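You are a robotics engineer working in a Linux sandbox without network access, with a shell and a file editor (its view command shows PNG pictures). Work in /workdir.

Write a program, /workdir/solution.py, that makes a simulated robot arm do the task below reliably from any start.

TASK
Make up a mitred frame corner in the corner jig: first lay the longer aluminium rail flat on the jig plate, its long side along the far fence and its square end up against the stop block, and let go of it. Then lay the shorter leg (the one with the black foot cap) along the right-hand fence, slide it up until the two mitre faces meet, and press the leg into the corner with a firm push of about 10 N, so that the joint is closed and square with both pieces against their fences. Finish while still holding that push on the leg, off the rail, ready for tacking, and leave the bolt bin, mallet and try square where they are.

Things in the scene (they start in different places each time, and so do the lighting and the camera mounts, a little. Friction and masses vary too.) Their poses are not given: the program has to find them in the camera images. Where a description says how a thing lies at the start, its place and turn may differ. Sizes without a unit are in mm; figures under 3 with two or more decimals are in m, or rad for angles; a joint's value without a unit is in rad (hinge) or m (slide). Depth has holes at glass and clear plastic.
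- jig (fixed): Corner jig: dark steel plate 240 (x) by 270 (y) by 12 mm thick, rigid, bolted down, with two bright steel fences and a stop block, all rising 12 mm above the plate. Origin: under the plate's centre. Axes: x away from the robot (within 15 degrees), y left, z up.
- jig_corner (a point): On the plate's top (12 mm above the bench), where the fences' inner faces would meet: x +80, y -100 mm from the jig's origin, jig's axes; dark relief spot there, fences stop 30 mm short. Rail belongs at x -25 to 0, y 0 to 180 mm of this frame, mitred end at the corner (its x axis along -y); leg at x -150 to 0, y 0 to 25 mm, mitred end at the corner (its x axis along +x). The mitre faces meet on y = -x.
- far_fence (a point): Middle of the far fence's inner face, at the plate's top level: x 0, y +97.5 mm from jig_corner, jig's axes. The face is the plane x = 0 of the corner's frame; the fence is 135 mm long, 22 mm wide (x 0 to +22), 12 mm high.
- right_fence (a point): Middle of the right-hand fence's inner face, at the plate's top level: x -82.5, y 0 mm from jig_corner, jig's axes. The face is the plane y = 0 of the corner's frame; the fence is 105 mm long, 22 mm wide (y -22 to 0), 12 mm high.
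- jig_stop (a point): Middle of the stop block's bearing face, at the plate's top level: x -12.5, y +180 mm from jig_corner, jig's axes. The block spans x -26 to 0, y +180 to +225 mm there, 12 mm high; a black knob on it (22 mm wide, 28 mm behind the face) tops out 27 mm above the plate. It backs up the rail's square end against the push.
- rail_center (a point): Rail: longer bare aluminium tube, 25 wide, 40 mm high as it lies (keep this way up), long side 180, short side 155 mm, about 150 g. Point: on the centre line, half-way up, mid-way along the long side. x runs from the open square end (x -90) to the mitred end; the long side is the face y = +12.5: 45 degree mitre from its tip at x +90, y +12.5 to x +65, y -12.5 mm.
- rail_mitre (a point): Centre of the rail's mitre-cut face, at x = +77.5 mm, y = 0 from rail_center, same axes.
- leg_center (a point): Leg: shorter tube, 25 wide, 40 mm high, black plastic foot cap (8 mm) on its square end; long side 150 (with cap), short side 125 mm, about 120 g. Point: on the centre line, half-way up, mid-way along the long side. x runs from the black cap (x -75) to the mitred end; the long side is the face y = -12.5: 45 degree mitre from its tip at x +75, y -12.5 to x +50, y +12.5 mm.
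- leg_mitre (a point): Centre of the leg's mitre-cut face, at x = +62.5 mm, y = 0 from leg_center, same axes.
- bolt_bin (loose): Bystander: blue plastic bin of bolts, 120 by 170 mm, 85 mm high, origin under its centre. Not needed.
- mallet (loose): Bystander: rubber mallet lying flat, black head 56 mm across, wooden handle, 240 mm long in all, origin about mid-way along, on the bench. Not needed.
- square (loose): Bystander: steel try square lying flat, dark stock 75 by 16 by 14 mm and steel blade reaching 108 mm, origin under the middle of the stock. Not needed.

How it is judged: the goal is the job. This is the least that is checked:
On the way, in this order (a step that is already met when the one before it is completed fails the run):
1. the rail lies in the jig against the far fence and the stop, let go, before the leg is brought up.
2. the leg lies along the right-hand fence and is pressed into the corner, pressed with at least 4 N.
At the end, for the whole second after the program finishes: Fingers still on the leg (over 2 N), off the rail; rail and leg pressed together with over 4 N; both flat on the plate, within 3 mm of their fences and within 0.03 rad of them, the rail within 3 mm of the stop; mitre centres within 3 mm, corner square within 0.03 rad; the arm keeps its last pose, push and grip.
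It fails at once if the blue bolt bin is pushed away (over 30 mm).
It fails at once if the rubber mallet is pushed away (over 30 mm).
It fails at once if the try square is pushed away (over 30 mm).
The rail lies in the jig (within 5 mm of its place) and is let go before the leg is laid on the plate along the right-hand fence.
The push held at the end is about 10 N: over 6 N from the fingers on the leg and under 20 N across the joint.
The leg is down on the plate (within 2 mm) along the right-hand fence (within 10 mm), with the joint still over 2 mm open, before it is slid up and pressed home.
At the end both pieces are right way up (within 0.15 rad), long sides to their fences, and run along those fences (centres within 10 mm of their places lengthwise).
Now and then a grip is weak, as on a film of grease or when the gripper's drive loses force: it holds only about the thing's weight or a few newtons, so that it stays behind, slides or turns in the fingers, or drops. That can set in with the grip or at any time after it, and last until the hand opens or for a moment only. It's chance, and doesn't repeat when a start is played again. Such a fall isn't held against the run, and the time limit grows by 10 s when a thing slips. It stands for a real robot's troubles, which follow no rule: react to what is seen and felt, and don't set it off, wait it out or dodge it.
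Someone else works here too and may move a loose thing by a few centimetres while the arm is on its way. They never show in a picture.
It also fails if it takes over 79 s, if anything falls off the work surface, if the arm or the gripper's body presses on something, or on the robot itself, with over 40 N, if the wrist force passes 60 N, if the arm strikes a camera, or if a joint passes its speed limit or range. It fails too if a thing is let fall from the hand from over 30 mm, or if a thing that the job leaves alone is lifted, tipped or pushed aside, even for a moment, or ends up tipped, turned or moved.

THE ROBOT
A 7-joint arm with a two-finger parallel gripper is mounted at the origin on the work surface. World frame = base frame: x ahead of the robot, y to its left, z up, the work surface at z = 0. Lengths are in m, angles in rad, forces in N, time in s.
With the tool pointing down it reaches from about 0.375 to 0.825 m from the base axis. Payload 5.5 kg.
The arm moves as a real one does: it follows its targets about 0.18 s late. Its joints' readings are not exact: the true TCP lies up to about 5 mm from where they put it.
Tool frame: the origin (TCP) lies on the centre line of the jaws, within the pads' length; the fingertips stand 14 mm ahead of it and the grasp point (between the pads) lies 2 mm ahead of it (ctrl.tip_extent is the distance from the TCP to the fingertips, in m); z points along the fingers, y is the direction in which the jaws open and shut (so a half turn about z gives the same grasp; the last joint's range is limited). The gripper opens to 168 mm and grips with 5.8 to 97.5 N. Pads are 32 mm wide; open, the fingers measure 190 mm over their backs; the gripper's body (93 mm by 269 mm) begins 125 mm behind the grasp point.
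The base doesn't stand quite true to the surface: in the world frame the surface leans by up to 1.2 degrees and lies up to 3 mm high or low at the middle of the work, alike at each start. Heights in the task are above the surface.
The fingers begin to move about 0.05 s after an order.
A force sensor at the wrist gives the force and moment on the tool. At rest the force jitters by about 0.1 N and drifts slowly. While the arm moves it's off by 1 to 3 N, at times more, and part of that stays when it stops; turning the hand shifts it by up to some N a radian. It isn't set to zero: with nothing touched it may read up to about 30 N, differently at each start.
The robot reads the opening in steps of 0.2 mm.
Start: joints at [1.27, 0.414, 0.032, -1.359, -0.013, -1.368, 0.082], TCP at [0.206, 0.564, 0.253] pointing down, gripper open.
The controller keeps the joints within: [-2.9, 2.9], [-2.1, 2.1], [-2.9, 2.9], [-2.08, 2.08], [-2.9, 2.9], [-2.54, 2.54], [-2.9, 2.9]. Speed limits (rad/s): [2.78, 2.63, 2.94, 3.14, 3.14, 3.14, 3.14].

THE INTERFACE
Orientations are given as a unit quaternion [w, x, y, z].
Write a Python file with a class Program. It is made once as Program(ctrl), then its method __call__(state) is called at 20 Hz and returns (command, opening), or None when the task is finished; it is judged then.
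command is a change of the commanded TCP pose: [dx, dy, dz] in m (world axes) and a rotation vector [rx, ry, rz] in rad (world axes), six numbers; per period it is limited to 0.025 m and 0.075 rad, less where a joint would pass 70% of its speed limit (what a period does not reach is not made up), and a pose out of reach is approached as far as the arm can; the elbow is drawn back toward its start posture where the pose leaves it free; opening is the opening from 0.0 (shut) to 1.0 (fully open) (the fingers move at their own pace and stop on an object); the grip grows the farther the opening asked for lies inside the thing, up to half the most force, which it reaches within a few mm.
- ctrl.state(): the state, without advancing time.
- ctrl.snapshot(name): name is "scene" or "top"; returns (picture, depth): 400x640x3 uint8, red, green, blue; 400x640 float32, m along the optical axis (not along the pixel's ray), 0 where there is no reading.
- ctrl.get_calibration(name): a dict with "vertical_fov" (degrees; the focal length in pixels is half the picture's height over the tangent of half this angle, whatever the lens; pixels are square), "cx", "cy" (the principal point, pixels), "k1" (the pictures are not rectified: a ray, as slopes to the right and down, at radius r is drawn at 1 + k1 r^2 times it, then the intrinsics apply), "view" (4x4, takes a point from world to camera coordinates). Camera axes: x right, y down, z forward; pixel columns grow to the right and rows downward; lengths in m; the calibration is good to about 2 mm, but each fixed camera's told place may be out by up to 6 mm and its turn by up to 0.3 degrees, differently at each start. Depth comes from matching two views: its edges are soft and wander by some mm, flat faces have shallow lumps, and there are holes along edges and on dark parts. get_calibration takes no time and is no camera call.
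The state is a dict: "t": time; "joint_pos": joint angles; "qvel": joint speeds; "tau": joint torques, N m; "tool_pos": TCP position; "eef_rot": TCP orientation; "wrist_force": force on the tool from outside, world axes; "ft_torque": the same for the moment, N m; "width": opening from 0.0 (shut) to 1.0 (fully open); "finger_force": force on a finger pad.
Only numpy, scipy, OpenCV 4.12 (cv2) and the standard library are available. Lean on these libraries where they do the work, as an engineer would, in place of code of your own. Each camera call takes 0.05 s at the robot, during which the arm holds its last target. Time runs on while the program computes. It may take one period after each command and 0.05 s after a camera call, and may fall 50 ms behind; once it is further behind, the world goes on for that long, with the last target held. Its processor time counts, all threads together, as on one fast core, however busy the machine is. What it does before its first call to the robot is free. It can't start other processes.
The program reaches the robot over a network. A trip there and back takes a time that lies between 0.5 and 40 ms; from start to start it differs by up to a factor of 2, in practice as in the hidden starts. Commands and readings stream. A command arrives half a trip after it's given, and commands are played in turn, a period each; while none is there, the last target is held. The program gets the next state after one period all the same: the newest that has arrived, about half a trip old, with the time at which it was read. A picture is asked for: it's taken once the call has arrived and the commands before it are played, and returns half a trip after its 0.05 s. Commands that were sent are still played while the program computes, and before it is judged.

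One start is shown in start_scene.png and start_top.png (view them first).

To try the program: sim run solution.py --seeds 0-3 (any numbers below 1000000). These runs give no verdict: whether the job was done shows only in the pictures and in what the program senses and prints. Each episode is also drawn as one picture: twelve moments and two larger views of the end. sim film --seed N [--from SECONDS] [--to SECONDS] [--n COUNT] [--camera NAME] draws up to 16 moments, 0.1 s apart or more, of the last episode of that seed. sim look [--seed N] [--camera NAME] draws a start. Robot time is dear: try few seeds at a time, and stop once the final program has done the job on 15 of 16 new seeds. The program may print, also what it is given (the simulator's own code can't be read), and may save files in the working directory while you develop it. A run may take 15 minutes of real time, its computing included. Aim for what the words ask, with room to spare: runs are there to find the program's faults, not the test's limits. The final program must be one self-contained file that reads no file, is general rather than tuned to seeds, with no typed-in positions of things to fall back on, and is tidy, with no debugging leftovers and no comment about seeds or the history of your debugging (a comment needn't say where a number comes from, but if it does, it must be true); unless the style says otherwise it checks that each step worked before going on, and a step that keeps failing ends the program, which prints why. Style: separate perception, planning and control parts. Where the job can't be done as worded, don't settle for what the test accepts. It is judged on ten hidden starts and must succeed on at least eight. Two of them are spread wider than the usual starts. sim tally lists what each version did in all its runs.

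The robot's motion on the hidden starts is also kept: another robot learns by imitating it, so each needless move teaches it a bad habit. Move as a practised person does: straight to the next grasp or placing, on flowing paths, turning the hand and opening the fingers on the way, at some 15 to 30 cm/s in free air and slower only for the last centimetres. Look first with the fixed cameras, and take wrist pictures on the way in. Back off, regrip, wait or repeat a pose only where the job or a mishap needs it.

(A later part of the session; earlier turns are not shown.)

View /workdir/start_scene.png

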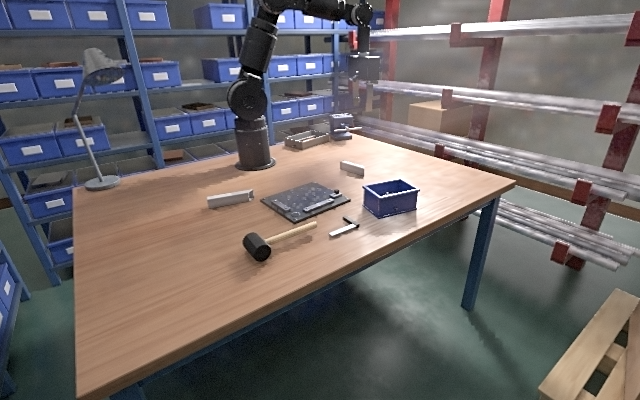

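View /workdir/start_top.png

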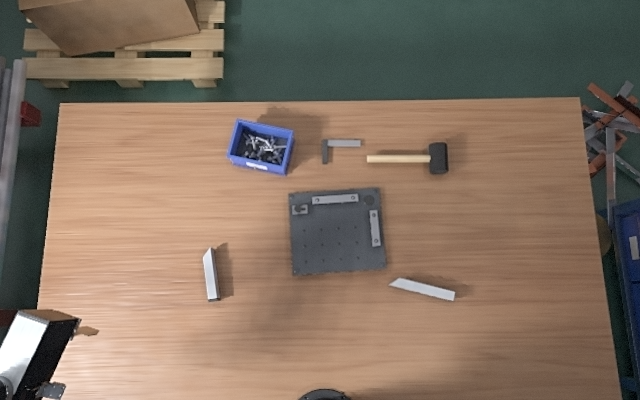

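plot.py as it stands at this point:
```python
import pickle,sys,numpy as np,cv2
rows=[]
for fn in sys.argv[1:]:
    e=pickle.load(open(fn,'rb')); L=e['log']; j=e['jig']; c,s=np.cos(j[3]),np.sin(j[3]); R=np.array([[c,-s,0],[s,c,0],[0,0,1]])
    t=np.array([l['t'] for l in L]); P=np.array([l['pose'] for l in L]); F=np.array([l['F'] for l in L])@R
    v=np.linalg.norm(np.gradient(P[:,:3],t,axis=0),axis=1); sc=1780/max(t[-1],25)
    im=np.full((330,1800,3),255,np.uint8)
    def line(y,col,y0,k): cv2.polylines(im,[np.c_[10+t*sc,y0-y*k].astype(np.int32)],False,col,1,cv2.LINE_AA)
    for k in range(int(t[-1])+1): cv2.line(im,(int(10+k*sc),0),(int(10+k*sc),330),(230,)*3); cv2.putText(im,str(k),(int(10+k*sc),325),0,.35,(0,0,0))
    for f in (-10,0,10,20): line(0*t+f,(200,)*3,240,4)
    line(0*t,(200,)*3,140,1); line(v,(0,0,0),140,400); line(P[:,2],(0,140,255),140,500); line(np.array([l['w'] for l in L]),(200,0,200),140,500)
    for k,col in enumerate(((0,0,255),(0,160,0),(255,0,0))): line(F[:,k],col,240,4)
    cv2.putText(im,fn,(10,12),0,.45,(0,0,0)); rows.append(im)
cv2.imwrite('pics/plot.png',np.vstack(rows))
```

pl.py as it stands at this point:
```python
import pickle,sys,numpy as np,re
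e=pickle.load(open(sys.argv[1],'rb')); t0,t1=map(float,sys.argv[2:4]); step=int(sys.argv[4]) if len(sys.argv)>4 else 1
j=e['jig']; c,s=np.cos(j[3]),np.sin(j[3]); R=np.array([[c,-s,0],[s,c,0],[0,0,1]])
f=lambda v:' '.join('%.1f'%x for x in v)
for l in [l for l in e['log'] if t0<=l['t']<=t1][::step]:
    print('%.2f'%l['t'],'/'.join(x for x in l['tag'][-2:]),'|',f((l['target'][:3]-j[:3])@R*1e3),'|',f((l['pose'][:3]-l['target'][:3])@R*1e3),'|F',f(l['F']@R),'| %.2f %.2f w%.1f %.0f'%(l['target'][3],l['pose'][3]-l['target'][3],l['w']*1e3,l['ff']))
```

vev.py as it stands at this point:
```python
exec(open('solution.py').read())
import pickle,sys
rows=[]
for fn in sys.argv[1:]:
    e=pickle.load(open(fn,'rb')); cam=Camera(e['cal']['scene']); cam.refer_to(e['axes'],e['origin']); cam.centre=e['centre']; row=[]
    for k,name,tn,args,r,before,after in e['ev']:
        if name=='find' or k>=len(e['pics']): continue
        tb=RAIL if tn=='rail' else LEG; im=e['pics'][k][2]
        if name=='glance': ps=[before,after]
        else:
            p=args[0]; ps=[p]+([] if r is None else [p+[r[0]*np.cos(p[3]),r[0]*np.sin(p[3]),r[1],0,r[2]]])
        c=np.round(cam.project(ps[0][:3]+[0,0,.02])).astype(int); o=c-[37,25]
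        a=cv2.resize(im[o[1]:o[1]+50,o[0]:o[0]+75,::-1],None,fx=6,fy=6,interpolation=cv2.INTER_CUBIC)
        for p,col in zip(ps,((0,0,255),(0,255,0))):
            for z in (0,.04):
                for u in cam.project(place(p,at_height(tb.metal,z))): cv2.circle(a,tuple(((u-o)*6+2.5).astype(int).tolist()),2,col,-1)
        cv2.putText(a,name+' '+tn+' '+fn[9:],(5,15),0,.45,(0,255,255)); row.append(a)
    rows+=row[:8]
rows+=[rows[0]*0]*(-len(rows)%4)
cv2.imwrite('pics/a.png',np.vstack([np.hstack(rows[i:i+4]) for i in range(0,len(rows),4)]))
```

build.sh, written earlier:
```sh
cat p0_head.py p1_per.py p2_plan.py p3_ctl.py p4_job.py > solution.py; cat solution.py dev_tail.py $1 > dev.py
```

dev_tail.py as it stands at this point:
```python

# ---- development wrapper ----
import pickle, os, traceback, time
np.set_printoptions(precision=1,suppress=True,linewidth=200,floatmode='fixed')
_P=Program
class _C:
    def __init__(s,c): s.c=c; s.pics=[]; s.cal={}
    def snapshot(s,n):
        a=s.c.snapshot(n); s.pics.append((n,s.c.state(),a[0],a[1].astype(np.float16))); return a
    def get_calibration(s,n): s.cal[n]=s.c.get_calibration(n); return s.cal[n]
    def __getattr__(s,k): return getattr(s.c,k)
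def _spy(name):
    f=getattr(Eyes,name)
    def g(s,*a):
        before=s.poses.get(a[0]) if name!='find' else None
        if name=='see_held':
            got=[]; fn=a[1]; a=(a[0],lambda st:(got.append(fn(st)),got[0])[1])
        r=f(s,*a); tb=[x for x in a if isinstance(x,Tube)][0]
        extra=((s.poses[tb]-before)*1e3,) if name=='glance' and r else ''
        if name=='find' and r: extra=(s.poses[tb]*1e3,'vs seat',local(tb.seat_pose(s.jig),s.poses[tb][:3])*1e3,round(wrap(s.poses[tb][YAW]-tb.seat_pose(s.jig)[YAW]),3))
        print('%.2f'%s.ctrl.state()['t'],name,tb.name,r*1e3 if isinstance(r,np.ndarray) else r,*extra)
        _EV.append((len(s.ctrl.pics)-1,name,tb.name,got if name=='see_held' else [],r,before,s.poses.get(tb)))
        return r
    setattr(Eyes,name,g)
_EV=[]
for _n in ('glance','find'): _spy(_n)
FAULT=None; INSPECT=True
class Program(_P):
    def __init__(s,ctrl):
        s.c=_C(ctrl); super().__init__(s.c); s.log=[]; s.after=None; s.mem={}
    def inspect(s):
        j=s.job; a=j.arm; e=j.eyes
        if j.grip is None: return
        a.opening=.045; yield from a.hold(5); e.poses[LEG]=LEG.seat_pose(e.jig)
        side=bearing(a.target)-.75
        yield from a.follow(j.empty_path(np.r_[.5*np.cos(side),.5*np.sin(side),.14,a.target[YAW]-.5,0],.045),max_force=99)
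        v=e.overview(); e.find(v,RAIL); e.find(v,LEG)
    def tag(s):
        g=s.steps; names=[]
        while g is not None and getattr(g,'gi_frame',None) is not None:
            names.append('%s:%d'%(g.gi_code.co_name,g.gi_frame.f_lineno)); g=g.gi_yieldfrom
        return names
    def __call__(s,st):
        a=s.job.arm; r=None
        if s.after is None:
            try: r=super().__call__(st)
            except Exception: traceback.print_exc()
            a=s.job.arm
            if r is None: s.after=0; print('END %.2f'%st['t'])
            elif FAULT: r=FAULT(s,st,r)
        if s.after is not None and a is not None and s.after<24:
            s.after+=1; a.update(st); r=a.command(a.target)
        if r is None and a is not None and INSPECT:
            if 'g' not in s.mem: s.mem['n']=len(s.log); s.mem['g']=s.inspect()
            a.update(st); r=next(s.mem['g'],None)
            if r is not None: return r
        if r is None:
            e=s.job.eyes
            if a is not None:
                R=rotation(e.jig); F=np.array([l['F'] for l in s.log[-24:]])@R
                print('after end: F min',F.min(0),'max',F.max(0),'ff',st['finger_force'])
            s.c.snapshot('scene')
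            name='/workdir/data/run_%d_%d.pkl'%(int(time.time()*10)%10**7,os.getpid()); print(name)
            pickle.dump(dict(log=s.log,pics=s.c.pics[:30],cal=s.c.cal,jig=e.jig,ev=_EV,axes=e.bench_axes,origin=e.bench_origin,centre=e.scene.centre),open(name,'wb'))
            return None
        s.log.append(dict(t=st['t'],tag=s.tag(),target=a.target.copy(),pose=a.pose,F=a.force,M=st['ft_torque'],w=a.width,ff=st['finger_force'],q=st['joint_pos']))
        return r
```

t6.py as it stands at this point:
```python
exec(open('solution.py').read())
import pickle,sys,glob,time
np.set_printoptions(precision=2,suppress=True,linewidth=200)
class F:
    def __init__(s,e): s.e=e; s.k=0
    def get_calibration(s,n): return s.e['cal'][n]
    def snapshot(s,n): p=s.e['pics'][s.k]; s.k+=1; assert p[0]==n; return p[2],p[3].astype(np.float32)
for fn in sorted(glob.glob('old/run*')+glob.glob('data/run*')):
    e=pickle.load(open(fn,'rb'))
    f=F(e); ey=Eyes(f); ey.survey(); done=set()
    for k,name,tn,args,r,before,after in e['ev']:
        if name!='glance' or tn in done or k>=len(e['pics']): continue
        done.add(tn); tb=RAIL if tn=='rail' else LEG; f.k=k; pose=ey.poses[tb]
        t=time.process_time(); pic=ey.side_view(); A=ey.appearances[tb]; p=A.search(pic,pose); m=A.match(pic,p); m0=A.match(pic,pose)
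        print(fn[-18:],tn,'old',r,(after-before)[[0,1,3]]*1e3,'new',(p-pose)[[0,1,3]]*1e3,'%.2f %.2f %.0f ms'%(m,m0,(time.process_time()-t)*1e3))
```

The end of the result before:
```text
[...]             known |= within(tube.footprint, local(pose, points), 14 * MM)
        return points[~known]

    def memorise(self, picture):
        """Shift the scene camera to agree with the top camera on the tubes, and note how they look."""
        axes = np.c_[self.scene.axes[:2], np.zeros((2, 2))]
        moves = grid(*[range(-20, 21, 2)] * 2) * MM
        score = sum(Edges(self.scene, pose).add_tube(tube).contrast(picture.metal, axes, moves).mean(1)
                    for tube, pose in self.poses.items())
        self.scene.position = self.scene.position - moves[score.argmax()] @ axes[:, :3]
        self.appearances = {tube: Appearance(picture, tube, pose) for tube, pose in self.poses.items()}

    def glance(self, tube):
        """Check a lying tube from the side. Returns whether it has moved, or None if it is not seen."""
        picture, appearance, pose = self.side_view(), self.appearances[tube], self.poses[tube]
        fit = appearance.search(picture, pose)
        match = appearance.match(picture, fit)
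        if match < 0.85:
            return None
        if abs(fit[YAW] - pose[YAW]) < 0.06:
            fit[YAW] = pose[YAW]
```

```bash
cd /workdir; sh build.sh; sim run solution.py --seeds 100-103 | sed 's/(forces smoothed.*limit)//'
```

```text
seed 100: ran (23.74 s)
  peaks : {'wrist_N': 29.96, 'joint_speed': 0.3}
  printed:
    Done: holding a push of 9.6 N on the leg.
seed 101: ran (22.62 s)
  peaks : {'wrist_N': 25.51, 'joint_speed': 0.5}
  printed:
    Done: holding a push of 10.3 N on the leg.
seed 102: ran (25.21 s)
  peaks : {'wrist_N': 19.87, 'joint_speed': 0.31}; upsets: ['rail was moved 26 mm at 3.3 s']
  printed:
    Done: holding a push of 8.7 N on the leg.
seed 103: ran (25.37 s)
  peaks : {'wrist_N': 16.84, 'joint_speed': 0.29}; upsets: ['rail was moved 18 mm at 1.7 s']
  printed:
    Done: holding a push of 10.6 N on the leg.
seed 100 drawn, picture: /workdir/pics/film_86_100.png
seed 101 drawn, picture: /workdir/pics/film_86_101.png
seed 102 drawn, picture: /workdir/pics/film_86_102.png
seed 103 drawn, picture: /workdir/pics/film_86_103.png
4 run
```

View /workdir/pics/film_86_100.png

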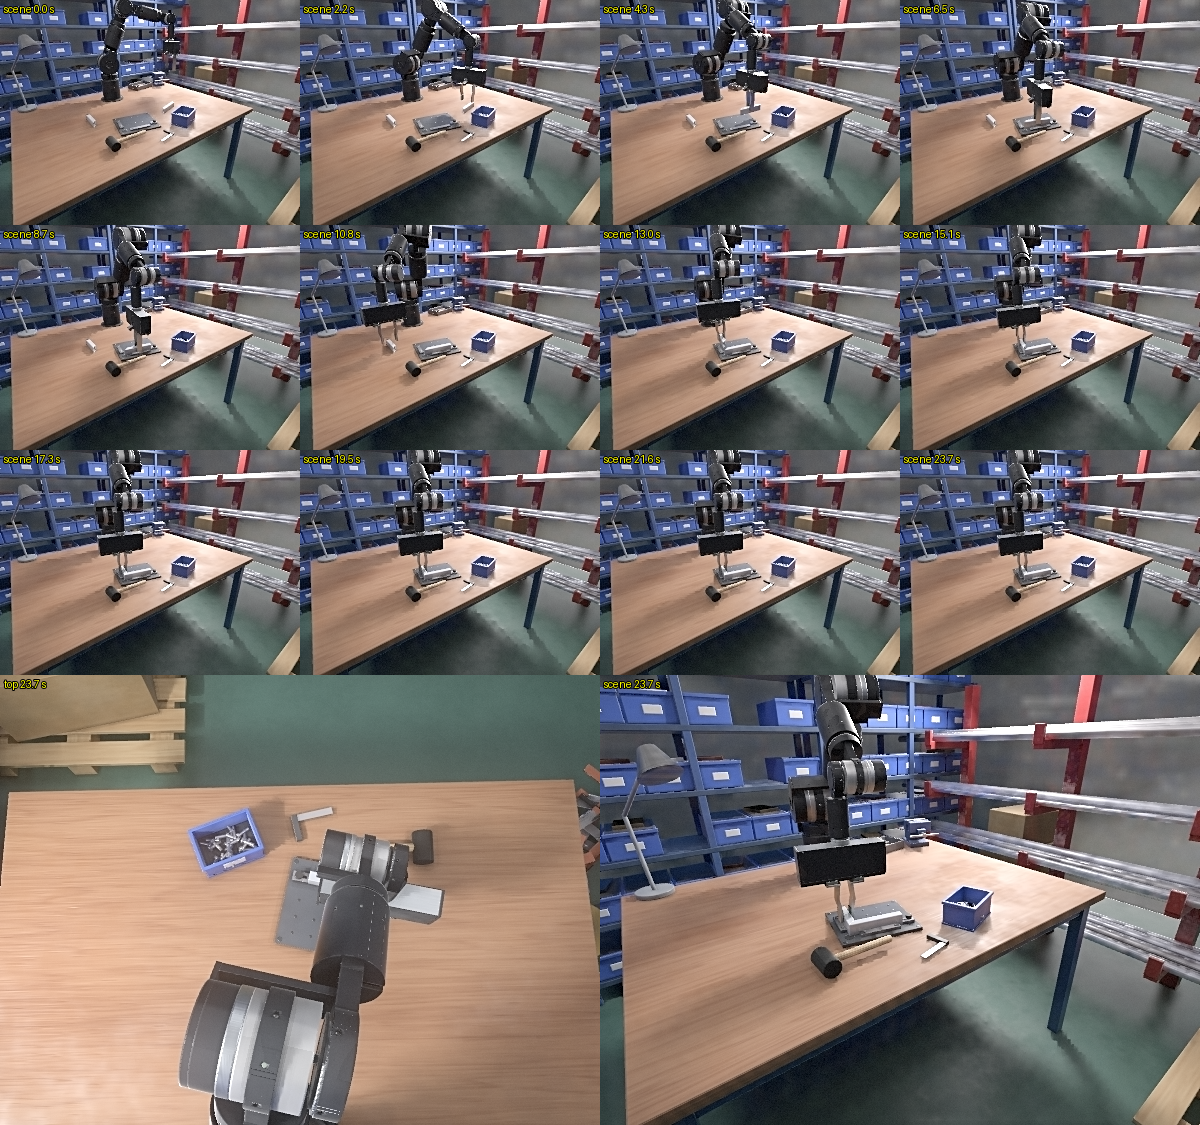

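```bash
cd /workdir; mv data/run_* old/; sed -i 's/centre=e.scene.centre/centre=e.scene.centre/' dev_tail.py; sh build.sh; for s in 100 102; do sim run dev.py --seeds $s | grep -v -E ' 0.[0-2]. find|drawn|^1 run|printed' | sed 's/(forces smoothed.*limit)//'; done; python3 plot.py data/run_*; f=$(ls data/run_* | head -1); python3 pl.py $f 14 24 2
```

View /workdir/pics/plot.png

```text
seed 100: ran (26.82 s)
  peaks : {'wrist_N': 30.92, 'joint_speed': 0.3}
    2.11 glance rail False
    11.04 glance leg None
    11.52 find rail True [  649.8  -137.2    12.0 -1801.6     0.0] vs seat [-1.0 -0.2  0.0] -0.004
    Done: holding a push of 9.2 N on the leg.
    END 21.82
    25.44 find rail True [  649.8  -138.2    12.0 -1805.2     0.0] vs seat [-0.1 -0.0  0.0] -0.008
    25.44 find leg True [ 569.9 -199.1   12.0 -216.6    0.0] vs seat [-1.7  0.2  0.0] 0.01
    after end: F min [-9.2  3.9  4.9] max [-8.1  4.3  6.0] ff 0.0
    /workdir/data/run_2158316_7785.pkl
seed 102: ran (29.34 s, 0.1 s of it while the program computed)
  peaks : {'wrist_N': 20.25, 'joint_speed': 0.31}; upsets: ['rail was moved 26 mm at 3.4 s']
    4.00 glance rail True [-23.6   7.8   0.0   0.0   0.0]
    12.97 glance leg False
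    13.44 find rail True [  533.8   -86.5    12.0 -1682.8     0.0] vs seat [-0.8  0.3  0.0] -0.014
    Done: holding a push of 8.8 N on the leg.
    END 24.54
    27.97 find rail True [  533.8   -87.4    12.0 -1681.9     0.0] vs seat [0.1 0.3 0.0] -0.013
    27.97 find leg True [ 462.3 -158.0   12.0  -90.9    0.0] vs seat [-1.4  0.1  0.0] 0.007
    after end: F min [-9.0  5.6  6.3] max [-8.8  6.2  7.1] ff 0.0
    /workdir/data/run_2158565_8652.pkl
14.02 carry:991/follow:790 | -123.0 26.5 40.0 | 0.1 0.2 5.5 |F -0.0 -0.1 -0.2 | -0.23 -0.00 w25.1 5
14.12 fit_leg:1054/feel_for:900 | -123.0 25.1 39.3 | -0.2 1.5 2.9 |F -0.1 0.1 0.1 | -0.23 -0.00 w25.1 5
14.22 fit_leg:1054/feel_for:900 | -123.0 23.7 38.6 | -0.2 2.9 2.2 |F -0.3 0.0 0.2 | -0.23 -0.00 w25.1 5
14.32 fit_leg:1054/feel_for:900 | -123.0 22.3 37.9 | 0.1 3.5 2.1 |F -0.4 -0.1 0.4 | -0.23 0.00 w25.1 5
14.42 fit_leg:1054/feel_for:900 | -123.0 20.9 37.2 | 0.1 3.6 2.1 |F -0.3 0.1 0.3 | -0.23 -0.00 w25.1 5
14.52 fit_leg:1054/feel_for:900 | -123.0 19.5 36.5 | 0.0 3.5 2.1 |F -0.2 -0.4 0.3 | -0.23 -0.00 w25.1 5
14.62 fit_leg:1054/feel_for:900 | -123.0 18.1 35.8 | 0.0 3.5 2.1 |F -0.2 -0.1 0.3 | -0.23 -0.00 w25.1 5
14.72 fit_leg:1054/feel_for:900 | -123.0 16.7 35.1 | 0.1 3.5 2.2 |F -0.4 0.1 0.5 | -0.23 -0.00 w25.1 5
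14.82 fit_leg:1054/feel_for:900 | -123.0 18.3 34.4 | 0.1 0.9 2.3 |F -0.4 5.9 2.2 | -0.23 -0.00 w25.1 6
14.92 fit_leg:1054/feel_for:900 | -123.0 18.4 35.7 | 0.3 0.8 0.5 |F -2.2 10.2 11.5 | -0.23 -0.00 w25.1 6
15.02 fit_leg:1057/press_home:1078 | -122.4 18.5 35.8 | -0.2 0.8 -0.1 |F -1.1 7.5 13.8 | -0.23 0.00 w25.1 7
15.12 fit_leg:1057/press_home:1078 | -121.2 18.5 35.9 | -1.3 0.8 -0.5 |F -0.7 5.5 14.7 | -0.23 0.00 w25.1 7
15.22 fit_leg:1057/press_home:1078 | -119.9 18.5 36.1 | -2.5 0.8 -0.8 |F -4.0 4.7 12.8 | -0.23 0.00 w25.1 7
15.32 fit_leg:1057/press_home:1078 | -118.3 18.5 36.2 | -3.8 0.8 -1.1 |F -3.7 4.4 11.4 | -0.23 0.00 w25.1 6
15.42 fit_leg:1057/press_home:1078 | -116.7 18.5 36.2 | -5.1 0.8 -1.4 |F -4.1 4.7 10.6 | -0.23 0.00 w25.1 6
15.52 fit_leg:1057/press_home:1078 | -113.1 18.5 36.2 | -7.1 0.8 -1.1 |F -1.7 3.6 -0.2 | -0.23 0.00 w25.1 6
15.62 fit_leg:1057/press_home:1078 | -109.6 18.5 36.2 | -8.1 0.8 -0.2 |F -1.2 4.2 0.1 | -0.23 0.00 w25.1 6
15.72 fit_leg:1057/press_home:1078 | -106.1 18.5 36.1 | -8.3 0.7 0.5 |F -1.6 5.0 0.3 | -0.23 0.00 w25.1 6
15.82 fit_leg:1057/press_home:1078 | -102.6 18.5 36.0 | -8.2 0.7 0.5 |F -1.2 5.1 0.1 | -0.23 0.00 w25.1 6
15.92 fit_leg:1057/press_home:1078 | -99.1 18.5 35.9 | -8.3 0.7 0.3 |F -1.5 5.1 0.4 | -0.23 0.00 w25.1 6
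16.02 fit_leg:1057/press_home:1078 | -95.7 18.5 35.8 | -8.3 0.7 0.3 |F -1.2 5.1 0.1 | -0.23 0.00 w25.1 6
16.12 fit_leg:1057/press_home:1078 | -93.0 18.5 35.6 | -7.4 0.7 0.4 |F -1.6 4.9 0.3 | -0.23 0.00 w25.1 6
16.22 fit_leg:1057/press_home:1078 | -91.0 18.5 35.4 | -6.0 0.7 0.5 |F -1.1 5.0 0.2 | -0.23 0.00 w25.1 7
16.32 fit_leg:1057/press_home:1078 | -89.4 18.5 35.2 | -4.7 0.6 0.5 |F -1.1 4.8 0.2 | -0.23 0.00 w25.1 7
16.42 fit_leg:1057/press_home:1078 | -87.8 18.5 35.0 | -4.0 0.6 0.5 |F -1.0 4.9 0.3 | -0.23 0.00 w25.1 7
16.52 fit_leg:1057/press_home:1078 | -86.2 18.5 34.8 | -3.8 0.6 0.6 |F -1.3 5.0 0.5 | -0.23 0.00 w25.1 7
16.62 fit_leg:1057/press_home:1078 | -84.6 18.5 34.5 | -3.7 0.6 0.7 |F -1.3 5.1 0.4 | -0.23 0.00 w25.1 7
16.72 fit_leg:1057/press_home:1078 | -83.0 18.5 34.7 | -3.8 0.6 0.4 |F -2.4 5.5 5.0 | -0.23 -0.00 w25.1 8
16.82 fit_leg:1057/press_home:1078 | -81.4 18.5 34.7 | -3.8 0.5 0.3 |F -3.3 5.7 7.5 | -0.23 -0.00 w25.1 8
16.92 fit_leg:1057/press_home:1078 | -79.8 18.5 34.7 | -3.7 0.5 0.4 |F -2.6 5.7 5.1 | -0.23 -0.00 w25.1 8
17.02 fit_leg:1057/press_home:1078 | -78.2 18.5 34.7 | -3.7 0.5 0.4 |F -2.0 4.9 4.6 | -0.23 -0.00 w25.1 8
17.12 fit_leg:1057/press_home:1078 | -78.5 18.5 34.7 | -2.1 0.5 0.3 |F -6.8 5.5 7.8 | -0.23 -0.00 w25.1 9
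17.22 fit_leg:1057/press_home:1078 | -78.5 18.5 34.9 | -2.0 0.4 0.2 |F -11.8 6.3 14.2 | -0.23 0.00 w25.1 9
17.32 fit_leg:1057/press_home:1078 | -78.5 18.5 35.0 | -1.7 0.4 -0.1 |F -11.9 6.4 15.7 | -0.23 0.00 w25.1 9
17.42 fit_leg:1057/press_home:1078 | -78.5 18.6 35.1 | -1.5 0.4 -0.4 |F -11.0 6.2 14.1 | -0.23 -0.00 w25.1 9
17.52 fit_leg:1057/press_home:1078 | -78.6 18.6 35.3 | -1.4 0.4 -0.6 |F -11.7 6.3 16.3 | -0.23 0.00 w25.1 9
17.62 fit_leg:1057/press_home:1078 | -78.6 18.6 35.5 | -1.2 0.4 -0.8 |F -11.3 6.1 15.6 | -0.23 0.00 w25.1 9
17.72 fit_leg:1057/press_home:1078 | -78.6 18.6 35.6 | -1.1 0.3 -1.1 |F -10.3 5.7 15.3 | -0.23 0.00 w25.1 9
17.82 fit_leg:1057/press_home:1078 | -78.6 18.7 35.8 | -1.1 0.3 -1.3 |F -10.4 6.1 18.4 | -0.23 -0.00 w25.1 15
17.92 fit_leg:1057/press_home:1078 | -78.6 18.7 36.1 | -1.0 0.3 -1.7 |F -10.8 7.3 28.4 | -0.23 -0.00 w25.1 17
18.02 fit_leg:1057/press_home:1078 | -78.6 18.7 36.5 | -1.0 0.2 -2.0 |F -10.8 6.4 24.3 | -0.23 -0.00 w25.1 17
18.12 fit_leg:1057/press_home:1078 | -78.6 18.8 36.7 | -1.0 0.2 -2.2 |F -10.4 5.6 17.4 | -0.23 -0.00 w25.1 17
18.22 fit_leg:1057/press_home:1078 | -78.6 18.8 36.8 | -1.0 0.2 -2.3 |F -10.3 4.6 9.8 | -0.23 -0.00 w25.1 17
18.32 push_holds:1098/hold:775 | -78.6 18.8 36.8 | -1.0 0.2 -2.3 |F -10.3 4.0 5.4 | -0.23 -0.00 w25.1 17
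18.42 push_holds:1098/hold:775 | -78.6 18.8 36.8 | -1.0 0.2 -2.2 |F -10.6 3.9 3.0 | -0.23 -0.00 w25.1 17
18.52 push_holds:1098/hold:775 | -78.6 18.8 36.8 | -1.0 0.2 -2.2 |F -11.3 3.8 2.0 | -0.23 -0.00 w25.1 17
18.62 push_holds:1098/hold:775 | -78.6 18.8 36.8 | -0.9 0.2 -2.2 |F -11.7 3.8 1.5 | -0.23 -0.00 w25.1 17
18.72 push_holds:1098/hold:775 | -78.6 18.8 36.8 | -0.9 0.2 -2.2 |F -10.4 3.6 0.6 | -0.23 -0.00 w25.1 17
18.82 push_holds:1098/hold:775 | -78.6 18.8 36.8 | -0.9 0.2 -2.2 |F -10.0 3.6 0.7 | -0.23 -0.00 w25.1 17
18.92 push_holds:1098/hold:775 | -78.6 18.8 36.8 | -1.0 0.2 -2.2 |F -9.8 3.6 0.8 | -0.23 -0.00 w25.1 17
19.02 push_holds:1098/hold:775 | -78.6 18.8 36.8 | -0.9 0.2 -2.1 |F -9.4 3.7 0.2 | -0.23 -0.00 w25.1 17
19.12 push_holds:1098/hold:775 | -78.6 18.8 36.8 | -0.9 0.2 -2.1 |F -9.5 3.7 0.3 | -0.23 -0.00 w25.1 17
19.22 fit_leg:1057/press_home:1078 | -78.6 18.8 36.8 | -0.9 0.2 -2.1 |F -9.0 3.5 -0.3 | -0.23 -0.00 w25.1 17
19.32 fit_leg:1057/press_home:1078 | -78.6 18.8 36.8 | -1.0 0.2 -2.1 |F -8.9 3.5 -0.1 | -0.23 -0.00 w25.1 17
19.42 fit_leg:1057/press_home:1078 | -78.6 18.8 36.7 | -1.0 0.2 -2.0 |F -8.8 3.5 -0.3 | -0.23 -0.00 w25.1 17
19.52 push_holds:1098/hold:775 | -78.6 18.8 36.7 | -1.0 0.2 -2.0 |F -9.4 3.5 0.7 | -0.23 -0.00 w25.1 17
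19.62 push_holds:1098/hold:775 | -78.6 18.8 36.7 | -1.0 0.2 -2.0 |F -9.6 3.5 1.8 | -0.23 -0.00 w25.1 17
19.72 push_holds:1098/hold:775 | -78.6 18.8 36.7 | -1.0 0.2 -2.0 |F -9.6 3.7 2.1 | -0.23 -0.00 w25.1 17
19.82 push_holds:1098/hold:775 | -78.6 18.8 36.7 | -1.0 0.2 -2.0 |F -9.2 3.6 1.9 | -0.23 -0.00 w25.1 17
19.92 push_holds:1098/hold:775 | -78.6 18.8 36.7 | -1.0 0.2 -2.0 |F -9.2 3.6 1.8 | -0.23 -0.00 w25.1 17
20.02 push_holds:1098/hold:775 | -78.6 18.8 36.7 | -1.0 0.2 -2.0 |F -8.7 3.6 1.6 | -0.23 -0.00 w25.1 17
20.12 push_holds:1098/hold:775 | -78.6 18.8 36.7 | -1.0 0.2 -2.0 |F -8.7 3.7 0.9 | -0.23 -0.00 w25.1 17
20.22 push_holds:1098/hold:775 | -78.6 18.8 36.7 | -1.0 0.2 -2.0 |F -8.8 3.6 1.1 | -0.23 -0.00 w25.1 17
20.32 push_holds:1098/hold:775 | -78.6 18.8 36.7 | -1.0 0.2 -2.0 |F -8.4 3.2 0.6 | -0.23 -0.00 w25.1 17
20.42 fit_leg:1057/press_home:1078 | -78.5 18.8 36.6 | -1.0 0.2 -2.0 |F -8.3 3.4 0.5 | -0.23 -0.00 w25.1 17
20.52 fit_leg:1057/press_home:1078 | -78.5 18.8 36.6 | -1.1 0.2 -1.9 |F -8.0 3.6 0.6 | -0.23 -0.00 w25.1 17
20.62 fit_leg:1057/press_home:1078 | -78.4 18.8 36.4 | -1.1 0.2 -1.7 |F -8.5 3.8 1.8 | -0.23 -0.00 w25.1 17
20.72 fit_leg:1057/press_home:1078 | -78.4 18.8 36.3 | -1.1 0.2 -1.6 |F -9.7 3.9 4.4 | -0.23 -0.00 w25.1 17
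20.82 fit_leg:1057/press_home:1078 | -78.4 18.8 36.1 | -1.1 0.2 -1.5 |F -10.0 4.0 5.3 | -0.23 -0.00 w25.1 17
20.92 push_holds:1098/hold:775 | -78.4 18.8 36.2 | -1.1 0.2 -1.6 |F -10.1 4.2 6.2 | -0.23 -0.00 w25.1 17
21.02 push_holds:1098/hold:775 | -78.4 18.8 36.2 | -1.1 0.2 -1.6 |F -10.6 4.6 8.7 | -0.23 -0.00 w25.1 17
21.12 push_holds:1098/hold:775 | -78.4 18.8 36.2 | -1.1 0.2 -1.6 |F -11.6 4.7 9.0 | -0.23 -0.00 w25.1 17
21.22 push_holds:1098/hold:775 | -78.4 18.8 36.2 | -1.1 0.2 -1.6 |F -9.7 4.1 5.9 | -0.23 -0.00 w25.1 17
21.32 push_holds:1098/hold:775 | -78.4 18.8 36.2 | -1.1 0.2 -1.6 |F -9.8 4.3 6.6 | -0.23 -0.00 w25.1 17
21.42 push_holds:1098/hold:775 | -78.4 18.8 36.2 | -1.1 0.2 -1.6 |F -9.8 4.1 6.5 | -0.23 -0.00 w25.1 17
21.52 push_holds:1098/hold:775 | -78.4 18.8 36.2 | -1.1 0.2 -1.6 |F -9.6 4.2 6.0 | -0.23 -0.00 w25.1 17
21.62 push_holds:1098/hold:775 | -78.4 18.8 36.2 | -1.1 0.2 -1.6 |F -9.4 4.1 6.2 | -0.23 -0.00 w25.1 17
21.72 push_holds:1098/hold:775 | -78.4 18.8 36.2 | -1.1 0.2 -1.6 |F -9.4 4.3 6.1 | -0.23 -0.00 w25.1 17
21.82  | -78.4 18.8 36.2 | -1.1 0.2 -1.6 |F -9.2 4.0 5.9 | -0.23 -0.00 w25.1 17
21.92  | -78.4 18.8 36.2 | -1.1 0.2 -1.6 |F -9.1 4.2 5.8 | -0.23 -0.00 w25.1 17
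22.02  | -78.4 18.8 36.2 | -1.1 0.2 -1.6 |F -8.9 4.2 5.7 | -0.23 -0.00 w25.1 17
22.12  | -78.4 18.8 36.2 | -1.2 0.2 -1.6 |F -8.8 4.2 5.8 | -0.23 -0.00 w25.1 17
22.22  | -78.4 18.8 36.2 | -1.1 0.2 -1.6 |F -8.6 4.2 5.6 | -0.23 -0.00 w25.1 17
22.32  | -78.4 18.8 36.2 | -1.1 0.2 -1.6 |F -8.7 4.0 5.4 | -0.23 -0.00 w25.1 17
22.42  | -78.4 18.8 36.2 | -1.1 0.2 -1.6 |F -8.6 4.2 5.4 | -0.23 -0.00 w25.1 17
22.52  | -78.4 18.8 36.2 | -1.1 0.2 -1.6 |F -8.4 4.2 5.5 | -0.23 -0.00 w25.1 17
22.62  | -78.4 18.8 36.2 | -1.1 0.2 -1.6 |F -8.3 4.3 5.2 | -0.23 -0.00 w25.1 17
22.72  | -78.4 18.8 36.2 | -1.1 0.2 -1.6 |F -8.5 4.1 5.2 | -0.23 -0.00 w25.1 17
22.82  | -78.4 18.8 36.2 | -1.2 0.2 -1.6 |F -8.5 3.9 5.0 | -0.23 -0.00 w25.1 17
22.92  | -78.4 18.8 36.2 | -1.2 0.2 -1.6 |F -8.2 3.9 5.1 | -0.23 -0.00 w25.1 17
```

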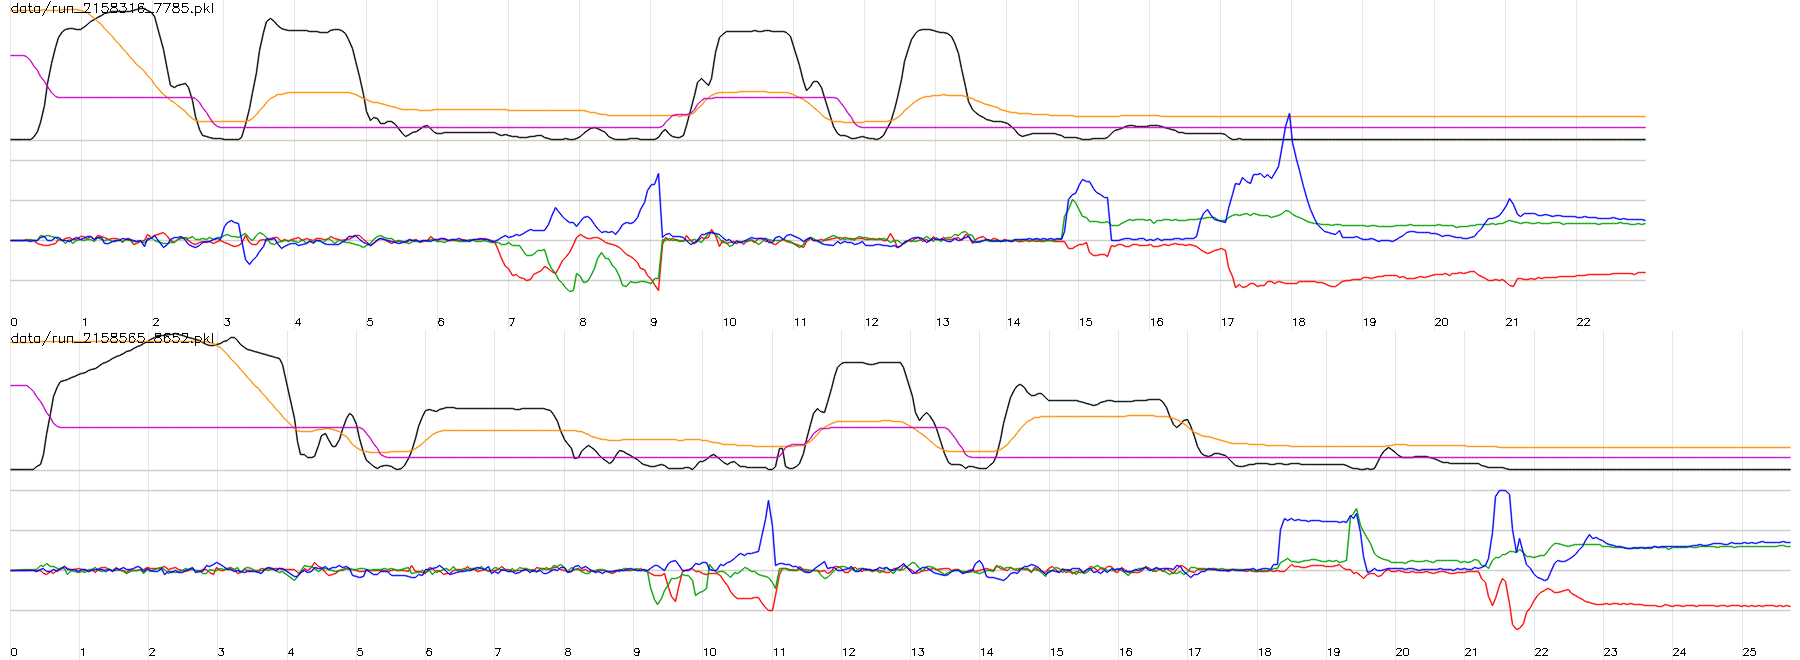

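```bash
cd /workdir; python3 vev.py data/run_*; sed -i "s#glob.glob('old/run\*')+glob.glob('data/run\*')#sorted(glob.glob('old/run_215[3-9]*'))+glob.glob('data/run*')#" t6.py; python3 t6.py
```

View /workdir/pics/a.png

```text
n_2158316_7785.pkl rail old False [0. 0. 0.] new [-0.82  0.77  0.  ] 0.97 0.97 46 ms
n_2158316_7785.pkl leg old None [0. 0. 0.] new [ 9.29 -2.28 46.87] 0.79 0.75 63 ms
n_2158565_8652.pkl rail old True [-23.57   7.79   0.  ] new [-23.57   7.79   0.  ] 0.99 0.60 176 ms
n_2158565_8652.pkl leg old False [0. 0. 0.] new [0.   0.   9.37] 0.98 0.98 45 ms
_2153328_31864.pkl rail old True [  0.46 -11.28   0.  ] new [  0.46 -11.28   0.  ] 0.95 0.89 64 ms
_2153328_31864.pkl leg old False [0. 0. 0.] new [  0.26   0.7  -18.75] 0.96 0.95 44 ms
_2153499_32525.pkl rail old False [0. 0. 0.] new [-0.6   1.02 -9.38] 0.96 0.96 50 ms
_2153499_32525.pkl leg old None [0. 0. 0.] new [-1.02  0.6  -9.38] 0.99 0.99 47 ms
un_2153657_929.pkl rail old True [21.98 16.51  0.  ] new [21.84 16.17  0.  ] 0.98 -0.14 106 ms
un_2153657_929.pkl leg old False [0. 0. 0.] new [ 0.97 -1.43  9.37] 0.95 0.95 61 ms
n_2154681_1729.pkl rail old False [0. 0. 0.] new [0. 0. 0.] 1.00 1.00 173 ms
n_2154681_1729.pkl leg old False [0. 0. 0.] new [ 0.16 -0.66 18.75] 0.98 0.98 47 ms
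n_2154807_2539.pkl rail old True [19.69 -3.71  0.  ] new [19.69 -3.71  0.  ] 0.99 0.63 65 ms
n_2154807_2539.pkl leg old False [0. 0. 0.] new [ 0.13 -0.66 18.75] 0.98 0.98 42 ms
n_2157169_3931.pkl rail old True [  3.84 -21.27   0.  ] new [  3.84 -21.27   0.  ] 0.99 0.73 48 ms
n_2157169_3931.pkl leg old False [0. 0. 0.] new [ 0.55 -0.14  0.  ] 1.00 1.00 103 ms
```

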